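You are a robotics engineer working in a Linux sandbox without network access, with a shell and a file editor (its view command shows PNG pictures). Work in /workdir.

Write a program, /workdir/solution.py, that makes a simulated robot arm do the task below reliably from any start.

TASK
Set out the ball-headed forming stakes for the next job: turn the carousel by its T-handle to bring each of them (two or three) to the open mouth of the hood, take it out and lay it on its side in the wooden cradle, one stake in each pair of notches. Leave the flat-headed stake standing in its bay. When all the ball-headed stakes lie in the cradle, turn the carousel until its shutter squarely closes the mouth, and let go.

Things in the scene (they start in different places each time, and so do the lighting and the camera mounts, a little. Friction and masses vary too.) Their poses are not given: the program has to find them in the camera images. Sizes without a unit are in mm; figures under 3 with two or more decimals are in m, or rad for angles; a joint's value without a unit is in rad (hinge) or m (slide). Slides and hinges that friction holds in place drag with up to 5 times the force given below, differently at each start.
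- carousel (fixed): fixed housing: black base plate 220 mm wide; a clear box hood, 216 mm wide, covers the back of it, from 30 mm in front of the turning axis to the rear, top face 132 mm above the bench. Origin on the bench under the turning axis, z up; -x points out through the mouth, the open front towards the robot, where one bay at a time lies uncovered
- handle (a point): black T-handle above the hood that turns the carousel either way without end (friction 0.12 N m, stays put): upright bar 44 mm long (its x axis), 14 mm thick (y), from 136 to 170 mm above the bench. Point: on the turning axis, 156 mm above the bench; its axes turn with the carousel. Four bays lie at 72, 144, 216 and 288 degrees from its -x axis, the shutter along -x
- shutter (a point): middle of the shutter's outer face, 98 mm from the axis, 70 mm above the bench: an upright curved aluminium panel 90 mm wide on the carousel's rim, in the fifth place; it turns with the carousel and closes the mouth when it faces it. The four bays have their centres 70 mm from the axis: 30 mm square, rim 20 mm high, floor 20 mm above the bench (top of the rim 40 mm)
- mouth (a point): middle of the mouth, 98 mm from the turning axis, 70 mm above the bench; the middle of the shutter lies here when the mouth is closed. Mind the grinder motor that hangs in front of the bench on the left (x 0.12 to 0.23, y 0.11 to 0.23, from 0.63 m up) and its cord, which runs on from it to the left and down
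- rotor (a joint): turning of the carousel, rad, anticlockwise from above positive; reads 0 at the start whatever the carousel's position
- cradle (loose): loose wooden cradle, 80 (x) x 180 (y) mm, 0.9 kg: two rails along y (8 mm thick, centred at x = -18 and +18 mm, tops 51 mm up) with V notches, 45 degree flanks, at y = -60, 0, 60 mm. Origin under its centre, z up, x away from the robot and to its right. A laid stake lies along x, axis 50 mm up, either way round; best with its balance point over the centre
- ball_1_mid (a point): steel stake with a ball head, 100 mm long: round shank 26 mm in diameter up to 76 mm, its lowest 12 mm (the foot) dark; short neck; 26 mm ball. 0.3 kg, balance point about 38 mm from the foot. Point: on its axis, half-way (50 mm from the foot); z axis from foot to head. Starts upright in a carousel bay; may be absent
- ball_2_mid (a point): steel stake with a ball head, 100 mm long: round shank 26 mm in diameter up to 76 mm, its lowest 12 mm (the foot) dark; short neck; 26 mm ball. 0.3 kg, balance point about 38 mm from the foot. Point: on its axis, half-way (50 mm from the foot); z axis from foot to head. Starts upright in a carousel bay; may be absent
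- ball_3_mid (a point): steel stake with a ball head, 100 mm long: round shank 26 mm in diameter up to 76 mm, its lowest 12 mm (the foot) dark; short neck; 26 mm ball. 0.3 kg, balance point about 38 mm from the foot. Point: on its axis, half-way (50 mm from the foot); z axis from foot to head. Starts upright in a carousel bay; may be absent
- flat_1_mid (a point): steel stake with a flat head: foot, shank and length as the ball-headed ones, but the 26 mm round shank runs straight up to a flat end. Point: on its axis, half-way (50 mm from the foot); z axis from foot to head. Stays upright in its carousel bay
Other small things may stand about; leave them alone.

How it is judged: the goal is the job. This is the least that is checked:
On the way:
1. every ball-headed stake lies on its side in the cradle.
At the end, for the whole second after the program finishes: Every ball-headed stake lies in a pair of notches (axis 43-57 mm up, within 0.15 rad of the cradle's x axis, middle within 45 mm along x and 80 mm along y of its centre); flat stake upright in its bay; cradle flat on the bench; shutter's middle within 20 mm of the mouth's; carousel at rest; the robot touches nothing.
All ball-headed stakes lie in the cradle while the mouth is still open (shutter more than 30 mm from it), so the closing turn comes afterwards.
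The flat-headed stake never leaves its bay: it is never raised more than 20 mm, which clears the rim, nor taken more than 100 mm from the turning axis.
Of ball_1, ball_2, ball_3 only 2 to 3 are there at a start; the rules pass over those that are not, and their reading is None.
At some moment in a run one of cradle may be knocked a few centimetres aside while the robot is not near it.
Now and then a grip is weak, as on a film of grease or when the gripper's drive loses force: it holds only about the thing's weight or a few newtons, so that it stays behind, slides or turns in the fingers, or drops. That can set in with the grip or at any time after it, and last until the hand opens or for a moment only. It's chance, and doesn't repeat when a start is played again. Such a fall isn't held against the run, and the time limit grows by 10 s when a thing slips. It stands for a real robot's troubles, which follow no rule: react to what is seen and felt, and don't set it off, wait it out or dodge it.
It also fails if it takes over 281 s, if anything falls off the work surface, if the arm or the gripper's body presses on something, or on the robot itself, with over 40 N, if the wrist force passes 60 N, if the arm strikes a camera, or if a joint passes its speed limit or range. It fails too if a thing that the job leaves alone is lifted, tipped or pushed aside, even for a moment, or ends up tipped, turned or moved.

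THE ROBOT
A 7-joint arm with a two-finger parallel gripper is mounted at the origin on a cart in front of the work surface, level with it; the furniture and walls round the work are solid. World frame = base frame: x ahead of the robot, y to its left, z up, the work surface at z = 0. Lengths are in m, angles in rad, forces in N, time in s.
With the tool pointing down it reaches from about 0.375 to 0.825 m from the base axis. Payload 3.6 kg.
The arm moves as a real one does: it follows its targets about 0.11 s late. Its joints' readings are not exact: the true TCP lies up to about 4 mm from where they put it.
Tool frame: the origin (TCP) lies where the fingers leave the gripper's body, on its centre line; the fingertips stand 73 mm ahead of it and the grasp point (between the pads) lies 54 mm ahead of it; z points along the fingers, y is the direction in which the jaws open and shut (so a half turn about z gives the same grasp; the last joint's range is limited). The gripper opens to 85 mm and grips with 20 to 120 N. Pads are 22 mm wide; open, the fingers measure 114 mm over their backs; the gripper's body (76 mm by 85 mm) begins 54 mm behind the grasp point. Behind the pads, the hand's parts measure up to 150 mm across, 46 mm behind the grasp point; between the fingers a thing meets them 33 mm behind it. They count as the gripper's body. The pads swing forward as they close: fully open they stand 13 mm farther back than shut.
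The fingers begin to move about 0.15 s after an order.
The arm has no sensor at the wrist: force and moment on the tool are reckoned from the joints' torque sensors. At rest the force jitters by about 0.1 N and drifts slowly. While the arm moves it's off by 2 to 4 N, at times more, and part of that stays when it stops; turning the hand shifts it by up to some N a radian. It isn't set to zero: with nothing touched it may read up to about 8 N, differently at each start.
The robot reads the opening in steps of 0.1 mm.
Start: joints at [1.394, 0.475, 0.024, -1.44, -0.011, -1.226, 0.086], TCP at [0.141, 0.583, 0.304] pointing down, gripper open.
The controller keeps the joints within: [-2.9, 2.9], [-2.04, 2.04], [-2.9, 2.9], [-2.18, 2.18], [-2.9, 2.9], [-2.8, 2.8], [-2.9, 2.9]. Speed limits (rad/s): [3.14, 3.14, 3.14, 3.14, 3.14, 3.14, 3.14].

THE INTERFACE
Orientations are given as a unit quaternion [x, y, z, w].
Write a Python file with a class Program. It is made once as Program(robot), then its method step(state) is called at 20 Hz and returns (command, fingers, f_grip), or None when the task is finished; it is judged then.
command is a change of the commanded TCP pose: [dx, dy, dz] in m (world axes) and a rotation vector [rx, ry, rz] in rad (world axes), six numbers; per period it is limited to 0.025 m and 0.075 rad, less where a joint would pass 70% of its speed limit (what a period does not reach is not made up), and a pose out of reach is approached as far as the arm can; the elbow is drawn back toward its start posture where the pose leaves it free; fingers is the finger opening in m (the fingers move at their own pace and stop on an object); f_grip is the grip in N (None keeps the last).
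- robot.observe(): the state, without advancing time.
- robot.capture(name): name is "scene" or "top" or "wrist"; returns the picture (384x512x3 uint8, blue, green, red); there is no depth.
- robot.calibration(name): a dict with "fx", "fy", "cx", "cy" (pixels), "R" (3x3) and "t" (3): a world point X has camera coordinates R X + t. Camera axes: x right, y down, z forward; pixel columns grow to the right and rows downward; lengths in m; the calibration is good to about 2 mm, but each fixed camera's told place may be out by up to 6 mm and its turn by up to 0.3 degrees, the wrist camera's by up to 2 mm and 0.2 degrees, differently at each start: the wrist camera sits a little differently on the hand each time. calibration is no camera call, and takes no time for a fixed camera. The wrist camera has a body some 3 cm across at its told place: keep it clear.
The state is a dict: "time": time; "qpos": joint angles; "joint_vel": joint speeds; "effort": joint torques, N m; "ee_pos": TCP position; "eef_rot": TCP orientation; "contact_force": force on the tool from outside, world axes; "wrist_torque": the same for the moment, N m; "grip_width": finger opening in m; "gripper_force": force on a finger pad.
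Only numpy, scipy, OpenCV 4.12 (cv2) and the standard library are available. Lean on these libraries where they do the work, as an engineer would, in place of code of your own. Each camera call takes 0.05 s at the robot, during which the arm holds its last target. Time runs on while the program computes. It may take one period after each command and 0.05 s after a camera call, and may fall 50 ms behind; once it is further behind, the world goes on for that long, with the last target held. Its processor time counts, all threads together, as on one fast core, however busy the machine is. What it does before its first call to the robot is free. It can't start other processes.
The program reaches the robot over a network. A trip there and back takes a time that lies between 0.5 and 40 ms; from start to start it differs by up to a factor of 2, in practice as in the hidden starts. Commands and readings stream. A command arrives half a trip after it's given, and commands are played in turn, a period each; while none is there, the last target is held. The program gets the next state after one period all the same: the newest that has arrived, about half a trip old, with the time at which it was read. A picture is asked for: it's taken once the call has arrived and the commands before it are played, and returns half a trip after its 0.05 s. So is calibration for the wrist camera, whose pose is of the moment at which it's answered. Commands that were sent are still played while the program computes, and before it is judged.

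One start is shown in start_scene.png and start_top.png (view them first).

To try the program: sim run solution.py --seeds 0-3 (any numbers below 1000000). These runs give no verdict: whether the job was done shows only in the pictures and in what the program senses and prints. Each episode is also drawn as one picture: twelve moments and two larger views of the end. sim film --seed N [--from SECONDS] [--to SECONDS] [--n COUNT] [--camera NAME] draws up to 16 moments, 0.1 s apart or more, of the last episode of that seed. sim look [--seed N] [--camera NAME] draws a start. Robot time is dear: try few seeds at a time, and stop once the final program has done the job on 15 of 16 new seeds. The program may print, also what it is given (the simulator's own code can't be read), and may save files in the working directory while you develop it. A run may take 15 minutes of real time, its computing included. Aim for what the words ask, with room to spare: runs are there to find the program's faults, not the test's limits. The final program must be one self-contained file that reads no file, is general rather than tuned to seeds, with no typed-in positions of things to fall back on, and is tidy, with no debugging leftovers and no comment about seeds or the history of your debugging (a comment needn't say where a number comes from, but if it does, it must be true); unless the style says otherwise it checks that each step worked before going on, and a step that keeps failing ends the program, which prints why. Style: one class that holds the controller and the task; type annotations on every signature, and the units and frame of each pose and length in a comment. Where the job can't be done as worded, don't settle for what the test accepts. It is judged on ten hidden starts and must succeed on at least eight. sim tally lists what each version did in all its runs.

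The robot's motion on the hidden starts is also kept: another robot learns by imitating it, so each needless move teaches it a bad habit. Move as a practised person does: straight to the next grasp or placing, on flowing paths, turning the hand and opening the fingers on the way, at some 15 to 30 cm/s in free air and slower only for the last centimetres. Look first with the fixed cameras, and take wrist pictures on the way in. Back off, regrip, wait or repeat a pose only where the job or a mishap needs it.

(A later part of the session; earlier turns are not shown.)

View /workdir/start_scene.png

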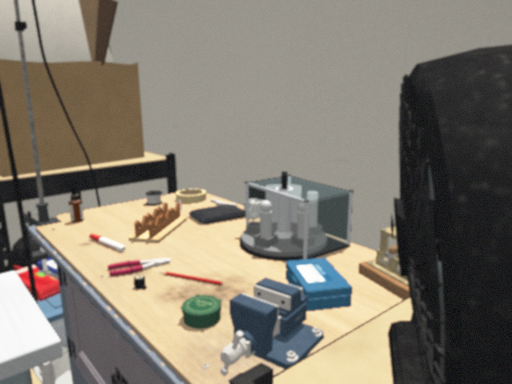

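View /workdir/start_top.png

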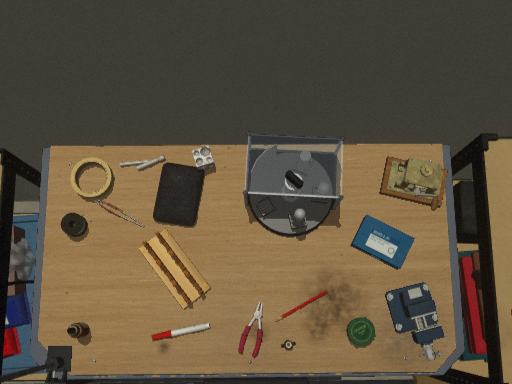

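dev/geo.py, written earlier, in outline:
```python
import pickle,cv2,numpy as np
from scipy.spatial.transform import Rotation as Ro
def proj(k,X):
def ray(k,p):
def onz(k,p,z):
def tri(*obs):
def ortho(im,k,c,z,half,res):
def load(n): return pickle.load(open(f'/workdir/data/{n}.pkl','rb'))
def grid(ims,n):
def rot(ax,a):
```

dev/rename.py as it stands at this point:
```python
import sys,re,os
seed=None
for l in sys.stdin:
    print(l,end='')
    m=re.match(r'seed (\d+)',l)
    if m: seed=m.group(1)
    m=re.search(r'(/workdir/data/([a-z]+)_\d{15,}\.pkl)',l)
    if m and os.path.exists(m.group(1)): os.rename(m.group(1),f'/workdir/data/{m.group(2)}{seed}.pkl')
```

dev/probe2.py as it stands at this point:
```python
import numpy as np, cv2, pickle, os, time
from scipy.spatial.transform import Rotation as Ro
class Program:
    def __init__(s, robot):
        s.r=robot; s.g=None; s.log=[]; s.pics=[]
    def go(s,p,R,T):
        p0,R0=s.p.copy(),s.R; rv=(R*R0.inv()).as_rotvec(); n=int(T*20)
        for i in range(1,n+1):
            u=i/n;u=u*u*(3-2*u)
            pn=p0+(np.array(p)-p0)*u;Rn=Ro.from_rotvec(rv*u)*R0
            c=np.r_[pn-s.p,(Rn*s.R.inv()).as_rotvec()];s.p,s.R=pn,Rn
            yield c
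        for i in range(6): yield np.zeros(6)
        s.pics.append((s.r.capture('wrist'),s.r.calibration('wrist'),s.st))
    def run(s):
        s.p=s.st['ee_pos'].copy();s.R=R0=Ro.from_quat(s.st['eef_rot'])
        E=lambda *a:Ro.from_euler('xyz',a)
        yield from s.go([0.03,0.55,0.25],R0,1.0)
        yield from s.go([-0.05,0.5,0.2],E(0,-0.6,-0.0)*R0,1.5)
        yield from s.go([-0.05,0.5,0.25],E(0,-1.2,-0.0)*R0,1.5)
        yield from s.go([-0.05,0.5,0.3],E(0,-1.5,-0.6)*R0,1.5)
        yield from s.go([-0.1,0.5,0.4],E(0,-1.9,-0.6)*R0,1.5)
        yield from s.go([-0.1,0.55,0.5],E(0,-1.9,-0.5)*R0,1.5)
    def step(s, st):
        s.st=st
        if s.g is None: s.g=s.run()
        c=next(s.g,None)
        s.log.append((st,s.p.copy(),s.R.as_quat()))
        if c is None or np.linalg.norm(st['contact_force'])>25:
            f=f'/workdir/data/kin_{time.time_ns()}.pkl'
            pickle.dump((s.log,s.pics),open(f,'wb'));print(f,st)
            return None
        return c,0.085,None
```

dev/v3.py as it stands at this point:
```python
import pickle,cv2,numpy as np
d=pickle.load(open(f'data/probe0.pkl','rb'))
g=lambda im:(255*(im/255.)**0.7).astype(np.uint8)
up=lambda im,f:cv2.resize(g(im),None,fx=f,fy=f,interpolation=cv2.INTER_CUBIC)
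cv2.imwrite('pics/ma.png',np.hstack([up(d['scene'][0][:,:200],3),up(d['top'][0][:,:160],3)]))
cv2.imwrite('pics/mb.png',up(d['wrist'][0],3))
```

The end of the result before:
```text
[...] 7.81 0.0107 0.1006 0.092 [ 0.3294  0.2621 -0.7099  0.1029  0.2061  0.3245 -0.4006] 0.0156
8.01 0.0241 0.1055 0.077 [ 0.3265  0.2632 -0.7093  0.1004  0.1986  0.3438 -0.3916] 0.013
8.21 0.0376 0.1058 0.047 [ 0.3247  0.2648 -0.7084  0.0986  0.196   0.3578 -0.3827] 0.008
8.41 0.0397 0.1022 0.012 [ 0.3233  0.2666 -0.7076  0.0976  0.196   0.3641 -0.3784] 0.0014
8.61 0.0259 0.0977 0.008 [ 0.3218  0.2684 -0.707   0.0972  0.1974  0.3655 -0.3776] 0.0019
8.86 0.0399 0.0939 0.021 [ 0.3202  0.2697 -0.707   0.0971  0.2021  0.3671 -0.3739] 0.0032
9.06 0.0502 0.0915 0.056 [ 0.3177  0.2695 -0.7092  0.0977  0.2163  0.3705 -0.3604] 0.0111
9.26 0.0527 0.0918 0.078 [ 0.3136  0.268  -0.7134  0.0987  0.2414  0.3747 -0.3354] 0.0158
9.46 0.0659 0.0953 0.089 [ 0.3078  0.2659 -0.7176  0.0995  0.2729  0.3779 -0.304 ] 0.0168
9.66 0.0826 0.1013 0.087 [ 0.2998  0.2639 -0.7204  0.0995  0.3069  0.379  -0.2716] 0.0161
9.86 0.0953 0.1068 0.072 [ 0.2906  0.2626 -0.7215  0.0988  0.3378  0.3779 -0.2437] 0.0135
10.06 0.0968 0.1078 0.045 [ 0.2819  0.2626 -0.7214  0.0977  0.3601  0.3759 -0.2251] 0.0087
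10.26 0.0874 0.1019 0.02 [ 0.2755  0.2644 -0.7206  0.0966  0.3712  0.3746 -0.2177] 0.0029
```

```bash
cd /workdir; cat > dev/v7.py <<'E'
from geo import *
log,pics=load('kin0')
Q=np.array([l[0]['qpos'] for l in log]);t=np.array([l[0]['time'] for l in log])
A=[];b=[]
for i in range(0,len(Q)-4,2):
    q=(Q[i]+Q[i+4])/2;J=fk(q)[2];n=np.linalg.svd(J)[2][-1];n*=np.sign(n[0])
    dq=Q[i+4]-Q[i]
    A.append(np.r_[n*(Q0-q),n*dq/0.2,-n*q]);b.append(n@dq/0.2)
    if i%8==0:print(round(t[i],2),round(b[-1],3),q)
A=np.array(A);b=np.array(b)
import itertools
for r in (1,2,3):
  res=[]
  for c in itertools.combinations(range(21),r):
    x=np.linalg.lstsq(A[:,c],b,rcond=None)[0];res.append((np.std(A[:,c]@x-b),c,x))
  res.sort(key=lambda r:r[0]);print(b.std(),res[:3])
x=np.linalg.lstsq(A[:,:7],b,rcond=None)[0];print(x,np.std(A[:,:7]@x-b))
E
python3 dev/v7.py
```

```text
0.0 -0.001 [ 1.3938  0.4742  0.0252 -1.4429 -0.0087 -1.2211  0.0878]
0.4 0.006 [ 1.4602  0.4528  0.02   -1.528  -0.0092 -1.1589  0.1506]
0.8 0.027 [ 1.5659  0.4328  0.0152 -1.6379 -0.0076 -1.0707  0.2468]
1.2 0.014 [ 1.5907  0.4304  0.0094 -1.6616 -0.0051 -1.0496  0.2695]
1.65 0.014 [ 1.6576  0.4305 -0.0237 -1.6929 -0.0701 -1.0236  0.3473]
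2.05 0.027 [ 1.8596  0.4521 -0.1051 -1.7708 -0.2612 -0.988   0.588 ]
2.45 0.034 [ 2.069   0.5164 -0.1863 -1.8265 -0.4358 -1.0103  0.8368]
2.85 0.015 [ 2.1581  0.5625 -0.2215 -1.8416 -0.5004 -1.0433  0.9415]
3.3 0.0 [ 2.1671  0.5729 -0.2329 -1.8411 -0.5107 -1.0559  0.9527]
3.7 0.016 [ 2.2348  0.6159 -0.2738 -1.8226 -0.5843 -1.1427  1.0147]
4.1 0.008 [ 2.3194  0.6903 -0.3294 -1.7991 -0.6865 -1.2773  1.0889]
4.5 -0.004 [ 2.3723  0.7524 -0.3704 -1.7858 -0.757  -1.3757  1.1298]
4.9 0.001 [ 2.3777  0.7657 -0.3797 -1.7831 -0.7707 -1.3957  1.1367]
5.36 -0.001 [ 2.3641  0.7926 -0.3823 -1.7334 -0.7386 -1.4716  1.1245]
5.76 -0.016 [ 2.3157  0.87   -0.3947 -1.5948 -0.6585 -1.6866  1.1014]
6.16 -0.041 [ 2.2532  0.9484 -0.4131 -1.4583 -0.591  -1.9103  1.0952]
6.56 -0.036 [ 2.2129  0.9802 -0.4172 -1.4005 -0.5648 -2.0165  1.1032]
7.01 -0.051 [ 2.212   0.9802 -0.4047 -1.3982 -0.5734 -2.0361  1.1076]
7.41 -0.024 [ 2.2222  0.9805 -0.4058 -1.3887 -0.6363 -2.1182  1.0714]
7.81 0.011 [ 2.2464  0.9903 -0.424  -1.3832 -0.7473 -2.2291  0.9921]
8.21 0.038 [ 2.2666  0.9949 -0.4461 -1.3882 -0.8467 -2.2982  0.9158]
8.61 0.032 [ 2.275   0.999  -0.4603 -1.3914 -0.8673 -2.3069  0.8933]
9.06 0.05 [ 2.2733  0.9968 -0.4714 -1.3759 -0.898  -2.3027  0.858 ]
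9.46 0.066 [ 2.2655  0.9751 -0.4893 -1.3198 -0.993  -2.2944  0.7604]
9.86 0.095 [ 2.2565  0.9626 -0.5185 -1.2507 -1.0867 -2.2719  0.6486]
10.26 0.087 [ 2.2561  0.9625 -0.5508 -1.212  -1.1205 -2.2487  0.5897]
0.03540094229344972 [(np.float64(0.032041287369374796), (12,), array([0.1463])), (np.float64(0.03272540702356252), (9,), array([0.3403])), (np.float64(0.03277414637683523), (4,), array([0.0971]))]
0.03540094229344972 [(np.float64(0.013165684337562478), (1, 19), array([1.7069, 0.3374])), (np.float64(0.022278889763873606), (6, 18), array([-0.1652,  0.2964])), (np.float64(0.022398952248664), (4, 6), array([ 0.2976, -0.1629]))]
0.03540094229344972 [(np.float64(0.007652502850310259), (1, 5, 18), array([1.2366, 0.4102, 0.2544])), (np.float64(0.007763894837349152), (1, 4, 5), array([1.2329, 0.2581, 0.4085])), (np.float64(0.008163530874876743), (1, 5, 16), array([ 1.9395,  0.4287, -0.4422]))]
[-0.1389  1.0393  0.0643  0.0385  0.1659  0.4245 -0.093 ] 0.006277000702037645
```

```bash
cd /workdir; python3 - <<'E'
s=open('dev/probe2.py').read()
a=s.index("        yield from s.go([0.03");b=s.index("    def step")
s=s[:a]+'''        P=lambda b,r,z:[r*np.cos(b),r*np.sin(b),z]
        Z=lambda a:E(0,0,a)
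        b0=1.335
        for b,r,z,rel,T in [(1.9,0.5,0.3,E(0,0,0),1.5),(2.3,0.5,0.3,E(0.0,0,0),1.5),(2.3,0.55,0.35,E(0,-1.2,0),1.5),(2.3,0.55,0.35,E(0,-1.5,1.2),1.5),(2.3,0.5,0.3,E(0.8,0,0),2.),(2.3,0.5,0.3,E(-0.8,0,1.0),2.),(1.9,0.3,0.45,E(0,0,0),2.)]:
            yield from s.go(P(b,r,z),Z(b)*rel*Z(-b0)*R0,T)
            for i in range(40): yield np.zeros(6)
'''+s[b:]
s=s.replace('kin_','kinb_')
open('dev/probe3.py','w').write(s)
E
sim run dev/probe3.py --seeds 0 | python3 dev/rename.py
cat > dev/v8.py <<'E'
from geo import *
log,pics=load('kinb0')
g=lambda im:(255*(im/255.)**0.7).astype(np.uint8)
cv2.imwrite('pics/ma.png',grid([g(p[0]) for p in pics],3))
Q=np.array([l[0]['qpos'] for l in log]);t=np.array([l[0]['time'] for l in log])
for i in range(0,len(Q)-8,8):
    q=(Q[i]+Q[i+8])/2;J=fk(q)[2];n=np.linalg.svd(J)[2][-1];n*=np.sign(n[0])
    dq=Q[i+8]-Q[i]
    print(round(t[i],2),(n@dq/0.4).round(3),(n@(Q0-q)).round(3),np.linalg.norm(J@dq).round(2),q.round(2),n.round(2))
E
python3 dev/v8.py
```

View /workdir/pics/ma.png

```text
seed 0: ran (29.76 s)
  peaks (forces smoothed over 0.04 s; joint_speed as a share of its limit): {'wrist_N': 4.3, 'joint_speed': 0.77}
  printed:
    /workdir/data/kinb_1799221749202640337.pkl {'time': 28.4583, 'qpos': array([ 2.51791583,  0.51575845, -1.31304688, -1.52961225, -2.72975976,
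            1.54280698,  2.486218  ]), 'joint_vel': array([-0.00143171, -0.00238298,  0.00295928,  0.00033991, -0.00072435,
           -0.00107506,  0.00222047]), 'effort': array([-2.95311552e+00, -3.86220474e+01, -5.95955252e+00,  1.82648349e+01,
           -4.35521642e-01,  4.59512236e-04,  1.75704568e-02]), 'ee_pos': array([-0.07844567,  0.43075541,  0.41897428]), 'eef_rot': array([ 0.59963118,  0.79848595, -0.01824767,  0.05029565]), 'contact_force': array([-1.50515452,  2.05156034, -5.02669648]), 'wrist_torque': array([ 0.46158001,  0.0916924 , -0.0920792 ]), 'gripper_force': 0.0, 'grip_width': 0.084956}
seed 0 drawn, picture: /workdir/pics/film_15_0.png
1 run
0.0 0.005 0.0 0.07 [ 1.41  0.46  0.03 -1.47 -0.01 -1.21  0.08] [ 0.49  0.12 -0.73  0.15  0.34 -0.02 -0.28]
0.4 0.031 -0.009 0.23 [ 1.51  0.39  0.05 -1.57 -0.02 -1.18  0.08] [ 0.53  0.12 -0.73  0.15  0.29 -0.02 -0.26]
0.8 0.081 -0.044 0.25 [ 1.69  0.31  0.1  -1.69 -0.03 -1.14  0.1 ] [ 0.57  0.11 -0.73  0.14  0.23 -0.01 -0.23]
1.2 0.087 -0.089 0.11 [ 1.83  0.27  0.14 -1.75 -0.04 -1.12  0.13] [ 0.59  0.1  -0.73  0.14  0.2  -0.01 -0.21]
1.6 0.091 -0.126 0.01 [ 1.88  0.27  0.14 -1.76 -0.04 -1.12  0.13] [ 0.59  0.1  -0.73  0.14  0.2  -0.01 -0.21]
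2.05 0.083 -0.158 0.0 [ 1.9   0.27  0.11 -1.75 -0.03 -1.12  0.13] [ 0.59  0.11 -0.73  0.14  0.21 -0.01 -0.21]
2.45 0.07 -0.186 0.0 [ 1.92  0.28  0.09 -1.75 -0.03 -1.12  0.12] [ 0.58  0.11 -0.73  0.14  0.21 -0.01 -0.21]
2.85 0.061 -0.21 0.0 [ 1.94  0.28  0.07 -1.74 -0.02 -1.12  0.11] [ 0.58  0.11 -0.73  0.14  0.22 -0.01 -0.22]
3.25 0.053 -0.231 0.0 [ 1.95  0.28  0.05 -1.74 -0.02 -1.12  0.11] [ 0.58  0.12 -0.73  0.14  0.22 -0.01 -0.22]
3.65 0.039 -0.248 0.0 [ 1.96  0.28  0.04 -1.74 -0.01 -1.12  0.1 ] [ 0.58  0.12 -0.73  0.14  0.22 -0.01 -0.22]
4.05 0.059 -0.27 0.12 [ 2.01  0.28  0.05 -1.75 -0.01 -1.12  0.11] [ 0.58  0.12 -0.73  0.14  0.22 -0.01 -0.22]
4.45 0.065 -0.303 0.17 [ 2.11  0.26  0.08 -1.77 -0.02 -1.12  0.12] [ 0.59  0.11 -0.73  0.14  0.2  -0.01 -0.21]
4.85 0.088 -0.337 0.13 [ 2.22  0.26  0.12 -1.77 -0.03 -1.12  0.13] [ 0.59  0.11 -0.73  0.14  0.19 -0.01 -0.2 ]
5.25 0.086 -0.368 0.02 [ 2.28  0.27  0.13 -1.76 -0.04 -1.12  0.13] [ 0.59  0.1  -0.73  0.14  0.2  -0.01 -0.21]
5.65 0.082 -0.398 0.0 [ 2.31  0.27  0.11 -1.75 -0.03 -1.12  0.13] [ 0.59  0.11 -0.73  0.14  0.21 -0.01 -0.21]
6.1 0.069 -0.425 0.0 [ 2.32  0.28  0.08 -1.75 -0.03 -1.12  0.12] [ 0.58  0.11 -0.73  0.14  0.21 -0.01 -0.21]
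6.5 0.059 -0.447 0.0 [ 2.34  0.28  0.07 -1.74 -0.02 -1.12  0.11] [ 0.58  0.11 -0.73  0.14  0.22 -0.01 -0.22]
6.9 0.051 -0.467 0.0 [ 2.35  0.28  0.05 -1.74 -0.02 -1.12  0.11] [ 0.58  0.12 -0.73  0.14  0.22 -0.01 -0.22]
7.3 0.044 -0.484 0.0 [ 2.36  0.28  0.04 -1.74 -0.01 -1.12  0.1 ] [ 0.58  0.12 -0.73  0.14  0.22 -0.01 -0.22]
7.7 0.034 -0.505 0.13 [ 2.38  0.26  0.02 -1.76 -0.01 -1.05  0.1 ] [ 0.58  0.12 -0.73  0.14  0.22 -0.01 -0.22]
8.1 0.037 -0.548 0.42 [ 2.43  0.18 -0.03 -1.89 -0.06 -0.74  0.15] [ 0.61  0.12 -0.71  0.13  0.23 -0.01 -0.21]
8.5 0.732 -0.521 0.32 [ 2.67  0.15 -0.28 -2.06 -0.17 -0.25  0.28] [ 0.51  0.12 -0.56  0.14  0.47 -0.03 -0.41]
8.9 -0.997 -0.769 0.18 [ 2.87  0.18 -0.49 -2.14 -0.07  0.1   0.19] [ 0.24  0.08 -0.28 -0.06 -0.63  0.11  0.67]
9.3 -0.209 -0.842 0.01 [ 2.85  0.18 -0.47 -2.16  0.11  0.22  0.01] [ 0.43  0.13 -0.47 -0.02 -0.49  0.08  0.58]
9.76 -0.17 -0.799 0.0 [ 2.81  0.17 -0.43 -2.16  0.15  0.22 -0.04] [ 0.45  0.13 -0.49 -0.01 -0.47  0.08  0.56]
10.16 -0.145 -0.755 0.0 [ 2.78  0.16 -0.4  -2.16  0.18  0.21 -0.07] [ 0.47  0.12 -0.5  -0.01 -0.46  0.07  0.55]
10.56 -0.116 -0.719 0.0 [ 2.76  0.16 -0.37 -2.16  0.2   0.21 -0.1 ] [ 0.48  0.12 -0.51 -0.   -0.45  0.07  0.54]
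10.96 -0.006 -0.702 0.0 [ 2.75  0.15 -0.36 -2.16  0.21  0.2  -0.11] [ 0.48  0.12 -0.51  0.   -0.45  0.06  0.53]
11.36 0.203 -0.768 0.02 [ 2.74  0.15 -0.35 -2.16  0.16  0.21 -0.06] [ 0.49  0.12 -0.53  0.   -0.44  0.07  0.52]
11.76 2.562 -1.445 0.2 [ 2.81  0.22 -0.54 -2.17 -0.32  0.38  0.36] [ 0.49  0.19 -0.6   0.02 -0.35  0.15  0.46]
12.16 0.397 -1.984 0.47 [ 2.73  0.38 -0.74 -2.15 -1.    0.88  0.78] [ 0.49  0.32 -0.69  0.06  0.02  0.35  0.22]
12.56 -0.069 -1.816 0.36 [ 2.44  0.51 -0.7  -2.05 -1.38  1.41  0.78] [ 0.46  0.31 -0.68  0.07  0.2   0.42  0.06]
12.96 -0.295 -1.657 0.07 [ 2.28  0.57 -0.6  -1.96 -1.53  1.6   0.72] [ 0.47  0.28 -0.69  0.08  0.23  0.41  0.  ]
13.36 -0.278 -1.509 0.0 [ 2.22  0.55 -0.51 -1.96 -1.58  1.58  0.71] [ 0.49  0.25 -0.7   0.08  0.21  0.39 -0.01]
13.81 -0.231 -1.387 0.0 [ 2.17  0.53 -0.44 -1.97 -1.6   1.55  0.71] [ 0.51  0.22 -0.71  0.09  0.2   0.37 -0.01]
14.21 -0.19 -1.288 0.0 [ 2.12  0.51 -0.38 -1.97 -1.61  1.52  0.71] [ 0.53  0.2  -0.71  0.09  0.19  0.35 -0.02]
14.61 -0.159 -1.208 0.0 [ 2.08  0.49 -0.33 -1.98 -1.63  1.49  0.71] [ 0.54  0.19 -0.72  0.09  0.18  0.34 -0.02]
15.01 -0.135 -1.141 0.0 [ 2.05  0.48 -0.29 -1.99 -1.64  1.47  0.71] [ 0.55  0.17 -0.72  0.1   0.17  0.34 -0.02]
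15.41 -0.128 -1.066 0.1 [ 2.03  0.47 -0.26 -1.99 -1.67  1.43  0.77] [ 0.55  0.16 -0.72  0.1   0.17  0.32 -0.03]
15.81 -0.147 -0.91 0.35 [ 2.04  0.43 -0.26 -1.97 -1.79  1.36  1.03] [ 0.56  0.16 -0.73  0.09  0.18  0.3  -0.06]
16.21 -0.2 -0.598 0.46 [ 2.08  0.41 -0.29 -1.88 -2.04  1.31  1.51] [ 0.56  0.15 -0.73  0.09  0.21  0.26 -0.13]
16.61 -0.122 -0.23 0.42 [ 2.12  0.44 -0.31 -1.75 -2.3   1.38  2.02] [ 0.53  0.15 -0.73  0.08  0.25  0.22 -0.2 ]
17.01 -0.07 0.021 0.23 [ 2.15  0.5  -0.33 -1.65 -2.45  1.51  2.35] [ 0.5   0.16 -0.74  0.07  0.27  0.2  -0.24]
17.41 -0.054 0.119 0.02 [ 2.16  0.52 -0.32 -1.61 -2.5   1.56  2.46] [ 0.49  0.15 -0.74  0.07  0.27  0.2  -0.26]
17.86 -0.053 0.149 0.0 [ 2.15  0.53 -0.31 -1.61 -2.51  1.56  2.47] [ 0.49  0.15 -0.74  0.07  0.27  0.19 -0.26]
18.26 -0.046 0.171 0.0 [ 2.14  0.53 -0.29 -1.61 -2.52  1.56  2.48] [ 0.5   0.15 -0.74  0.07  0.27  0.19 -0.26]
18.66 -0.039 0.186 0.0 [ 2.13  0.52 -0.28 -1.61 -2.52  1.56  2.48] [ 0.5   0.14 -0.74  0.07  0.27  0.19 -0.26]
19.06 -0.032 0.198 0.0 [ 2.12  0.52 -0.27 -1.61 -2.52  1.55  2.48] [ 0.5   0.14 -0.74  0.07  0.27  0.19 -0.26]
19.46 -0.028 0.21 0.0 [ 2.12  0.52 -0.26 -1.61 -2.53  1.55  2.49] [ 0.5   0.14 -0.74  0.07  0.27  0.19 -0.26]
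19.86 -0.001 0.293 0.19 [ 2.15  0.49 -0.27 -1.61 -2.58  1.5   2.48] [ 0.51  0.14 -0.74  0.07  0.27  0.16 -0.26]
20.26 0.406 0.486 0.46 [ 2.31  0.44 -0.36 -1.62 -2.75  1.33  2.45] [ 0.51  0.15 -0.73  0.06  0.31  0.1  -0.27]
20.66 1.419 0.884 0.51 [ 2.67  0.45 -0.68 -1.67 -2.88  1.03  2.34] [ 0.44  0.21 -0.67  0.02  0.43  0.05 -0.34]
21.06 0.393 1.911 0.41 [ 2.9   0.54 -0.93 -1.76 -2.9   0.61  2.12] [ 0.28  0.23 -0.48 -0.04  0.63  0.01 -0.5 ]
21.46 0.186 2.821 0.18 [ 2.89  0.59 -0.96 -1.86 -2.9   0.26  1.97] [ 0.14  0.13 -0.23 -0.08  0.72 -0.05 -0.62]
21.86 0.004 3.108 0.01 [ 2.89  0.61 -0.97 -1.9  -2.9   0.14  1.92] [ 0.08  0.07 -0.12 -0.09  0.72 -0.07 -0.66]
22.31 -0.001 3.119 0.0 [ 2.89  0.61 -0.97 -1.9  -2.9   0.14  1.92] [ 0.08  0.07 -0.11 -0.09  0.72 -0.07 -0.66]
22.71 -0.0 3.12 0.0 [ 2.89  0.61 -0.97 -1.9  -2.9   0.14  1.93] [ 0.08  0.07 -0.11 -0.09  0.72 -0.07 -0.66]
23.11 -0.0 3.12 0.0 [ 2.89  0.61 -0.97 -1.9  -2.9   0.14  1.93] [ 0.08  0.07 -0.11 -0.09  0.72 -0.07 -0.66]
23.51 0.0 3.12 0.0 [ 2.89  0.61 -0.97 -1.9  -2.9   0.14  1.93] [ 0.08  0.07 -0.11 -0.09  0.72 -0.07 -0.66]
23.91 -0.015 3.107 0.02 [ 2.89  0.61 -0.97 -1.9  -2.9   0.14  1.93] [ 0.08  0.07 -0.12 -0.09  0.72 -0.07 -0.66]
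24.31 -0.201 2.861 0.24 [ 2.9   0.59 -1.01 -1.87 -2.9   0.26  2.  ] [ 0.13  0.13 -0.22 -0.08  0.72 -0.05 -0.63]
24.71 -0.073 2.192 0.41 [ 2.9   0.56 -1.11 -1.8  -2.88  0.58  2.15] [ 0.21  0.24 -0.41 -0.06  0.66  0.   -0.54]
25.11 0.015 1.505 0.46 [ 2.84  0.53 -1.22 -1.69 -2.82  0.98  2.31] [ 0.21  0.33 -0.54 -0.05  0.57  0.06 -0.47]
25.51 0.037 1.043 0.36 [ 2.69  0.52 -1.29 -1.6  -2.76  1.32  2.42] [ 0.19  0.38 -0.6  -0.04  0.49  0.11 -0.45]
25.91 -0.007 0.823 0.11 [ 2.57  0.52 -1.32 -1.54 -2.73  1.5   2.47] [ 0.17  0.39 -0.63 -0.04  0.44  0.14 -0.45]
26.31 -0.01 0.776 0.01 [ 2.53  0.52 -1.32 -1.53 -2.72  1.54  2.48] [ 0.17  0.39 -0.64 -0.04  0.43  0.14 -0.45]
26.76 -0.009 0.776 0.0 [ 2.52  0.52 -1.32 -1.53 -2.72  1.54  2.48] [ 0.17  0.39 -0.64 -0.04  0.43  0.14 -0.45]
27.16 -0.01 0.777 0.0 [ 2.52  0.52 -1.32 -1.53 -2.73  1.54  2.48] [ 0.18  0.39 -0.64 -0.04  0.43  0.14 -0.45]
27.56 -0.007 0.777 0.0 [ 2.52  0.52 -1.32 -1.53 -2.73  1.54  2.48] [ 0.18  0.39 -0.64 -0.04  0.43  0.14 -0.45]
27.96 -0.006 0.777 0.0 [ 2.52  0.52 -1.31 -1.53 -2.73  1.54  2.49] [ 0.18  0.39 -0.64 -0.04  0.43  0.14 -0.45]
```

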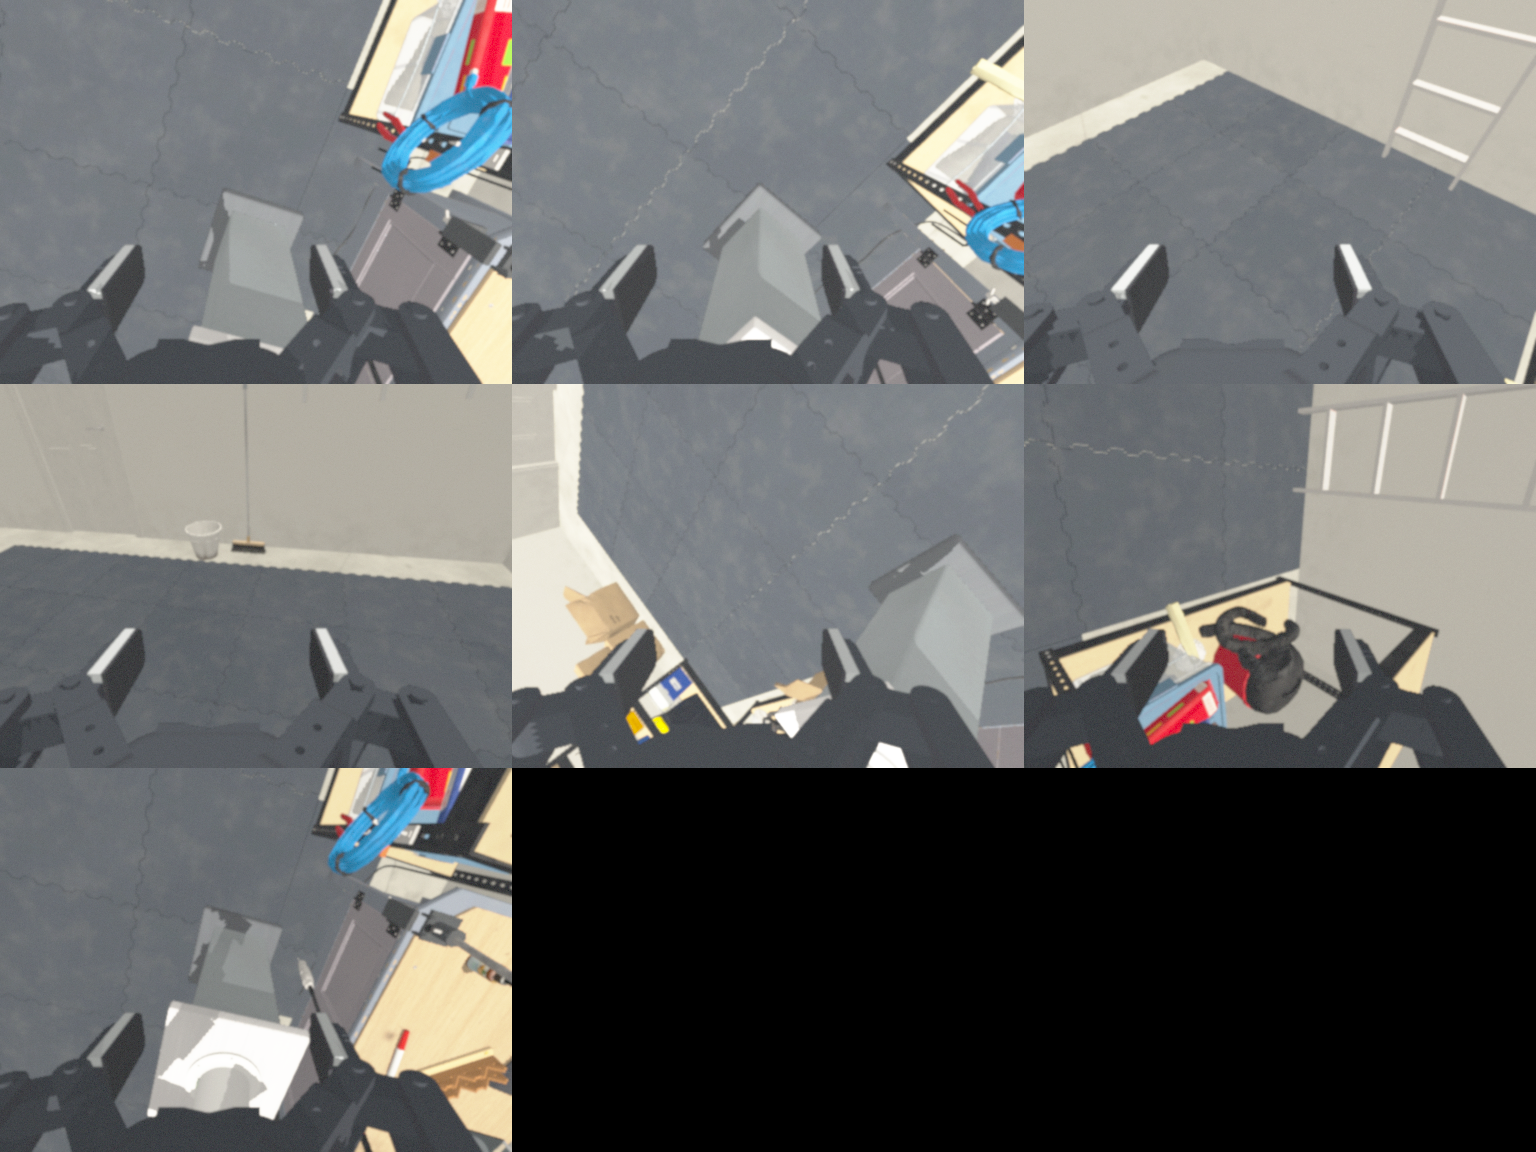

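```bash
cd /workdir; cat > dev/v7.py <<'E'
from geo import *
A=[];b=[];T=[]
for nm in ('kin0','kinb0'):
  log,pics=load(nm)
  Q=np.array([l[0]['qpos'] for l in log]);t=np.array([l[0]['time'] for l in log])
  for i in range(0,len(Q)-6,3):
    q=(Q[i]+Q[i+6])/2;J=fk(q)[2];n=np.linalg.svd(J)[2][-1];n*=np.sign(n[0])
    if (LIM-np.abs(q)).min()<0.15 or abs(t[i+6]-t[i]-0.3)>0.01: continue
    dq=Q[i+6]-Q[i]
    A.append(np.r_[n*(Q0-q),n]);b.append(n@dq/0.3);T.append(np.r_[t[i],np.linalg.norm(J@dq),q])
A=np.array(A);b=np.array(b);T=np.array(T)
for m in (T[:,1]<0.02,T[:,1]<9):
  for c in (list(range(7)),list(range(14)),[1,2,3,4,5],[1,2,3],[2]):
    x=np.linalg.lstsq(A[m][:,c],b[m],rcond=None)[0];print(m.sum(),c,x,np.std(A[m][:,c]@x-b[m]))
E
python3 dev/v7.py
```

```text
69 [0, 1, 2, 3, 4, 5, 6] [ 0.0443  0.2653  0.1907  1.6295  0.3702  0.3159 -0.128 ] 0.009956905251115169
69 [0, 1, 2, 3, 4, 5, 6, 7, 8, 9, 10, 11, 12, 13] [ 0.0022  5.1513  0.6709  7.6094  1.3107  0.4486  2.7271 -6.9688  5.354  -1.2112 29.6168 -4.0494 -1.2228  4.9711] 0.001654041138952342
69 [1, 2, 3, 4, 5] [0.1895 0.132  1.2545 0.1878 0.2779] 0.012160956372287294
69 [1, 2, 3] [ 0.3338  0.062  -0.5871] 0.08340550187068052
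69 [2] [0.0807] 0.0869428375309965
170 [0, 1, 2, 3, 4, 5, 6] [-0.0268  0.4723  0.1307  0.681   0.2919  0.297  -0.1165] 0.026630074613823308
170 [0, 1, 2, 3, 4, 5, 6, 7, 8, 9, 10, 11, 12, 13] [ 0.0209  0.8623  0.3236  2.2208  0.2539  0.3454  0.282  -1.0954  0.4155 -0.7562  1.7313 -0.2795 -0.2029  0.8981] 0.021301080470173955
170 [1, 2, 3, 4, 5] [0.4732 0.1225 0.832  0.1782 0.2668] 0.028687821667803252
170 [1, 2, 3] [-0.219   0.0959 -0.1152] 0.07962049287625757
170 [2] [0.0781] 0.08081548746763854
```

```bash
cd /workdir; sed -i 's/min()<0.15/min()<0.33/; s/list(range(14)),\[1,2,3,4,5\],\[1,2,3\],\[2\]/[1,2,3,4,5,6],[1,2,3]/' dev/v7.py; cat >> dev/v7.py <<'E'
x=np.linalg.lstsq(A[:,1:7],b,rcond=None)[0]
for i in range(len(b)): print(T[i].round(2),b[i].round(3),(A[i,1:7]@x).round(3))
E
python3 dev/v7.py
```

```text
46 [0, 1, 2, 3, 4, 5, 6] [-0.0087  0.5138  0.5709  0.5818  0.4842  0.5245  0.0511] 0.0030263971562011706
46 [1, 2, 3, 4, 5, 6] [0.6615 0.5585 0.5982 0.4909 0.5542 0.0709] 0.0031364666632018707
46 [1, 2, 3] [-1.6962  0.3226  2.0338] 0.01766872137151368
128 [0, 1, 2, 3, 4, 5, 6] [-0.0022  0.499   0.5869  0.633   0.5071  0.5314  0.0418] 0.0058485875103778005
128 [1, 2, 3, 4, 5, 6] [0.4912 0.5893 0.653  0.5094 0.5317 0.0412] 0.005853595760117287
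128 [1, 2, 3] [-0.9991  0.3425  1.2952] 0.038142020599162836
[ 0.    0.01  1.4   0.47  0.02 -1.45 -0.01 -1.21  0.09] -0.002 0.002
[ 0.15  0.04  1.42  0.47  0.02 -1.48 -0.01 -1.2   0.11] 0.004 0.004
[ 0.3   0.05  1.45  0.46  0.02 -1.51 -0.01 -1.17  0.14] 0.006 0.008
[ 0.45  0.06  1.49  0.45  0.02 -1.56 -0.01 -1.13  0.18] 0.011 0.013
[ 0.6   0.05  1.53  0.44  0.02 -1.6  -0.01 -1.1   0.21] 0.029 0.018
[ 0.75  0.04  1.56  0.43  0.02 -1.63 -0.01 -1.07  0.24] 0.026 0.021
[ 0.9   0.01  1.58  0.43  0.01 -1.65 -0.01 -1.06  0.26] 0.011 0.022
[ 1.4   0.05  1.61  0.43 -0.   -1.67 -0.03 -1.04  0.3 ] 0.011 0.021
[ 1.55  0.1   1.65  0.43 -0.02 -1.69 -0.06 -1.03  0.34] 0.025 0.023
[ 1.7   0.14  1.7   0.43 -0.04 -1.71 -0.11 -1.01  0.4 ] 0.02 0.024
[ 1.85  0.16  1.78  0.44 -0.07 -1.74 -0.18 -1.    0.49] 0.018 0.026
[ 2.    0.18  1.86  0.45 -0.1  -1.77 -0.26 -0.99  0.59] 0.025 0.027
[ 2.15  0.17  1.94  0.47 -0.14 -1.8  -0.33 -0.99  0.69] 0.031 0.027
[ 2.3   0.16  2.02  0.5  -0.17 -1.81 -0.4  -1.    0.78] 0.035 0.027
[ 2.45  0.13  2.08  0.52 -0.19 -1.83 -0.45 -1.02  0.85] 0.029 0.026
[ 2.6   0.08  2.13  0.54 -0.21 -1.84 -0.48 -1.03  0.9 ] 0.019 0.025
[ 2.75  0.04  2.15  0.56 -0.22 -1.84 -0.49 -1.04  0.93] 0.016 0.024
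[ 3.25  0.05  2.17  0.57 -0.24 -1.84 -0.51 -1.06  0.96] 0.007 0.02
[ 3.4   0.1   2.19  0.59 -0.25 -1.84 -0.53 -1.08  0.97] 0.013 0.018
[ 3.55  0.14  2.21  0.6  -0.26 -1.83 -0.56 -1.12  1.  ] 0.02 0.015
[ 3.7   0.16  2.25  0.63 -0.28 -1.82 -0.6  -1.16  1.02] 0.013 0.012
[ 3.85  0.18  2.28  0.65 -0.3  -1.81 -0.64 -1.21  1.05] 0.008 0.009
[ 4.    0.17  2.31  0.68 -0.32 -1.8  -0.67 -1.26  1.08] 0.007 0.007
[ 4.15  0.16  2.34  0.71 -0.34 -1.79 -0.71 -1.31  1.1 ] 0.01 0.005
[ 4.3   0.13  2.36  0.73 -0.36 -1.79 -0.73 -1.34  1.12] 0.008 0.004
[ 4.45  0.08  2.37  0.75 -0.37 -1.79 -0.75 -1.37  1.13] -0.0 0.003
[ 4.6   0.03  2.38  0.76 -0.38 -1.78 -0.76 -1.39  1.13] -0.002 0.003
[ 5.11  0.05  2.37  0.77 -0.38 -1.77 -0.76 -1.42  1.13] 0.001 0.001
[ 5.26  0.11  2.37  0.79 -0.38 -1.74 -0.74 -1.46  1.13] 0.001 -0.001
[ 5.41  0.15  2.35  0.81 -0.38 -1.7  -0.72 -1.52  1.12] -0.004 -0.005
[ 5.56  0.18  2.34  0.84 -0.39 -1.65 -0.69 -1.6   1.11] -0.009 -0.011
[ 5.71  0.2   2.32  0.87 -0.39 -1.59 -0.66 -1.69  1.1 ] -0.016 -0.018
[ 5.86  0.19  2.29  0.9  -0.4  -1.54 -0.63 -1.78  1.1 ] -0.025 -0.027
[ 6.01  0.18  2.27  0.93 -0.41 -1.49 -0.61 -1.86  1.1 ] -0.034 -0.036
[ 6.16  0.14  2.25  0.95 -0.41 -1.45 -0.59 -1.93  1.1 ] -0.047 -0.044
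[ 6.31  0.1   2.23  0.97 -0.42 -1.42 -0.57 -1.98  1.1 ] -0.052 -0.049
[ 6.46  0.04  2.22  0.98 -0.42 -1.41 -0.57 -2.01  1.1 ] -0.044 -0.051
[ 6.96  0.03  2.21  0.98 -0.41 -1.4  -0.58 -2.04  1.11] -0.048 -0.043
[ 7.11  0.06  2.21  0.98 -0.4  -1.4  -0.59 -2.06  1.1 ] -0.051 -0.037
[ 7.26  0.09  2.22  0.98 -0.4  -1.39 -0.62 -2.09  1.08] -0.04 -0.028
[ 7.41  0.11  2.23  0.98 -0.41 -1.39 -0.65 -2.13  1.06] -0.018 -0.019
[ 7.56  0.12  2.23  0.98 -0.41 -1.39 -0.69 -2.17  1.03] -0.002 -0.008
[ 7.71  0.12  2.24  0.99 -0.42 -1.38 -0.73 -2.21  1.  ] 0.007 0.004
[ 7.86  0.11  2.25  0.99 -0.43 -1.38 -0.78 -2.25  0.97] 0.017 0.015
[ 8.01  0.09  2.26  0.99 -0.44 -1.39 -0.81 -2.28  0.94] 0.028 0.025
[ 8.16  0.06  2.27  0.99 -0.45 -1.39 -0.84 -2.3   0.92] 0.037 0.032
[ 8.31  0.02  2.27  1.   -0.45 -1.39 -0.86 -2.3   0.9 ] 0.04 0.035
[ 8.81  0.01  2.27  1.   -0.47 -1.39 -0.88 -2.3   0.88] 0.039 0.036
[ 8.96  0.03  2.27  1.   -0.47 -1.38 -0.89 -2.3   0.86] 0.048 0.04
[ 9.11  0.04  2.27  0.99 -0.48 -1.36 -0.92 -2.3   0.84] 0.05 0.048
[ 9.26  0.04  2.27  0.98 -0.48 -1.34 -0.95 -2.3   0.8 ] 0.056 0.058
[ 9.41  0.04  2.27  0.98 -0.49 -1.32 -0.99 -2.29  0.76] 0.066 0.069
[ 9.56  0.04  2.26  0.97 -0.5  -1.29 -1.03 -2.29  0.72] 0.078 0.08
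[ 9.71  0.04  2.26  0.96 -0.51 -1.27 -1.07 -2.28  0.68] 0.089 0.089
[ 9.86  0.03  2.26  0.96 -0.52 -1.24 -1.09 -2.27  0.64] 0.096 0.096
[10.01  0.02  2.26  0.96 -0.53 -1.23 -1.11 -2.26  0.61] 0.096 0.098
[10.16  0.01  2.26  0.96 -0.55 -1.22 -1.12 -2.25  0.6 ] 0.09 0.097
[ 0.    0.03  1.4   0.47  0.03 -1.45 -0.01 -1.22  0.08] 0.004 0.003
[ 0.15  0.09  1.42  0.45  0.03 -1.48 -0.01 -1.21  0.08] 0.011 0.009
[ 0.3   0.14  1.46  0.42  0.04 -1.52 -0.02 -1.2   0.08] 0.017 0.018
[ 0.45  0.17  1.51  0.39  0.05 -1.57 -0.02 -1.18  0.08] 0.031 0.032
[ 0.6   0.19  1.57  0.35  0.07 -1.62 -0.02 -1.16  0.08] 0.046 0.046
[ 0.75  0.2   1.64  0.32  0.09 -1.67 -0.03 -1.15  0.09] 0.069 0.061
[ 0.9   0.19  1.71  0.3   0.11 -1.71 -0.03 -1.13  0.1 ] 0.09 0.075
[ 1.05  0.15  1.77  0.28  0.13 -1.73 -0.04 -1.13  0.12] 0.095 0.086
[ 1.2   0.1   1.82  0.27  0.14 -1.75 -0.04 -1.12  0.13] 0.093 0.093
[ 1.35  0.04  1.85  0.27  0.15 -1.75 -0.04 -1.12  0.13] 0.084 0.096
[ 1.5   0.    1.87  0.27  0.14 -1.76 -0.04 -1.12  0.13] 0.083 0.095
[ 2.    0.    1.9   0.27  0.12 -1.75 -0.03 -1.12  0.13] 0.086 0.082
[ 2.15  0.    1.9   0.27  0.11 -1.75 -0.03 -1.12  0.12] 0.082 0.077
[ 2.3   0.    1.91  0.27  0.1  -1.75 -0.03 -1.12  0.12] 0.076 0.073
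[ 2.45  0.    1.92  0.28  0.09 -1.75 -0.03 -1.12  0.12] 0.072 0.069
[ 2.6   0.    1.92  0.28  0.08 -1.74 -0.03 -1.12  0.12] 0.068 0.066
[ 2.75  0.    1.93  0.28  0.08 -1.74 -0.02 -1.12  0.12] 0.064 0.062
[ 2.9   0.    1.94  0.28  0.07 -1.74 -0.02 -1.12  0.11] 0.06 0.059
[ 3.05  0.    1.94  0.28  0.06 -1.74 -0.02 -1.12  0.11] 0.057 0.056
[ 3.2   0.    1.95  0.28  0.06 -1.74 -0.02 -1.12  0.11] 0.055 0.053
[ 3.35  0.    1.95  0.28  0.05 -1.74 -0.02 -1.12  0.11] 0.052 0.05
[ 3.5   0.    1.95  0.28  0.04 -1.74 -0.01 -1.12  0.11] 0.049 0.048
[ 3.65  0.    1.96  0.28  0.04 -1.74 -0.01 -1.12  0.1 ] 0.045 0.045
[ 3.8   0.    1.96  0.28  0.04 -1.74 -0.01 -1.12  0.1 ] 0.041 0.044
[ 3.95  0.04  1.98  0.28  0.04 -1.74 -0.01 -1.12  0.1 ] 0.047 0.044
[ 4.1   0.1   2.    0.28  0.04 -1.75 -0.01 -1.12  0.11] 0.056 0.048
[ 4.25  0.12  2.04  0.27  0.05 -1.75 -0.02 -1.12  0.11] 0.057 0.054
[ 4.4   0.12  2.08  0.26  0.07 -1.76 -0.02 -1.12  0.11] 0.059 0.063
[ 4.55  0.13  2.12  0.26  0.09 -1.77 -0.02 -1.11  0.12] 0.069 0.071
[ 4.7   0.13  2.17  0.26  0.1  -1.77 -0.03 -1.11  0.13] 0.084 0.078
[ 4.85  0.11  2.21  0.26  0.12 -1.77 -0.03 -1.12  0.13] 0.088 0.085
[ 5.    0.08  2.24  0.26  0.13 -1.77 -0.04 -1.12  0.13] 0.086 0.088
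[ 5.15  0.04  2.27  0.26  0.13 -1.76 -0.04 -1.12  0.13] 0.083 0.09
[ 5.3   0.01  2.28  0.27  0.13 -1.76 -0.04 -1.12  0.13] 0.085 0.088
[ 5.8   0.    2.31  0.27  0.1  -1.75 -0.03 -1.12  0.12] 0.076 0.075
[ 5.95  0.    2.32  0.27  0.09 -1.75 -0.03 -1.12  0.12] 0.074 0.072
[ 6.1   0.    2.32  0.28  0.09 -1.75 -0.03 -1.12  0.12] 0.07 0.068
[ 6.25  0.    2.33  0.28  0.08 -1.74 -0.02 -1.12  0.12] 0.066 0.064
[ 6.4   0.    2.33  0.28  0.07 -1.74 -0.02 -1.12  0.12] 0.062 0.061
[ 6.55  0.    2.34  0.28  0.07 -1.74 -0.02 -1.12  0.11] 0.059 0.058
[ 6.7   0.    2.34  0.28  0.06 -1.74 -0.02 -1.12  0.11] 0.056 0.055
[ 6.85  0.    2.35  0.28  0.05 -1.74 -0.02 -1.12  0.11] 0.053 0.052
[ 7.    0.    2.35  0.28  0.05 -1.74 -0.01 -1.12  0.11] 0.05 0.049
[ 7.15  0.    2.36  0.28  0.04 -1.74 -0.01 -1.12  0.11] 0.048 0.047
[ 7.3   0.    2.36  0.28  0.04 -1.74 -0.01 -1.12  0.1 ] 0.045 0.044
[ 7.45  0.    2.37  0.28  0.03 -1.74 -0.01 -1.12  0.1 ] 0.043 0.042
[ 7.6   0.02  2.37  0.28  0.03 -1.74 -0.01 -1.11  0.1 ] 0.043 0.04
[ 7.75  0.09  2.38  0.27  0.02 -1.75 -0.01 -1.07  0.1 ] 0.034 0.039
[ 7.9   0.19  2.39  0.25  0.01 -1.78 -0.02 -1.    0.11] 0.029 0.039
[ 8.05  0.28  2.41  0.21 -0.01 -1.84 -0.03 -0.87  0.12] 0.036 0.04
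[16.41  0.34  2.1   0.41 -0.3  -1.84 -2.15  1.31  1.72] -0.185 -0.178
[16.56  0.33  2.11  0.42 -0.31 -1.79 -2.25  1.35  1.91] -0.143 -0.141
[16.71  0.31  2.13  0.45 -0.32 -1.74 -2.33  1.4   2.08] -0.112 -0.113
[16.86  0.26  2.14  0.47 -0.32 -1.69 -2.4   1.45  2.22] -0.092 -0.094
[17.01  0.2   2.15  0.49 -0.33 -1.65 -2.45  1.5   2.33] -0.078 -0.083
[17.16  0.12  2.16  0.51 -0.33 -1.63 -2.48  1.53  2.4 ] -0.058 -0.076
[17.31  0.05  2.16  0.52 -0.33 -1.62 -2.49  1.56  2.44] -0.048 -0.07
[17.81  0.    2.15  0.53 -0.31 -1.61 -2.51  1.56  2.47] -0.052 -0.057
[17.96  0.    2.15  0.53 -0.3  -1.61 -2.51  1.56  2.47] -0.053 -0.054
[18.11  0.    2.14  0.53 -0.3  -1.61 -2.51  1.56  2.47] -0.049 -0.05
[18.26  0.    2.14  0.53 -0.29 -1.61 -2.51  1.56  2.48] -0.047 -0.046
[18.41  0.    2.14  0.52 -0.29 -1.61 -2.52  1.56  2.48] -0.044 -0.043
[18.56  0.    2.13  0.52 -0.28 -1.61 -2.52  1.56  2.48] -0.042 -0.04
[18.71  0.    2.13  0.52 -0.28 -1.61 -2.52  1.56  2.48] -0.039 -0.037
[18.86  0.    2.13  0.52 -0.28 -1.61 -2.52  1.55  2.48] -0.036 -0.035
[19.01  0.    2.13  0.52 -0.27 -1.61 -2.52  1.55  2.48] -0.034 -0.033
[19.16  0.    2.12  0.52 -0.27 -1.61 -2.52  1.55  2.48] -0.031 -0.031
[19.31  0.    2.12  0.52 -0.26 -1.61 -2.53  1.55  2.49] -0.029 -0.029
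[19.46  0.    2.12  0.52 -0.26 -1.61 -2.53  1.55  2.49] -0.028 -0.027
[19.61  0.01  2.12  0.52 -0.26 -1.61 -2.53  1.55  2.49] -0.028 -0.023
[19.76  0.05  2.12  0.51 -0.26 -1.61 -2.54  1.54  2.49] -0.034 -0.009
```

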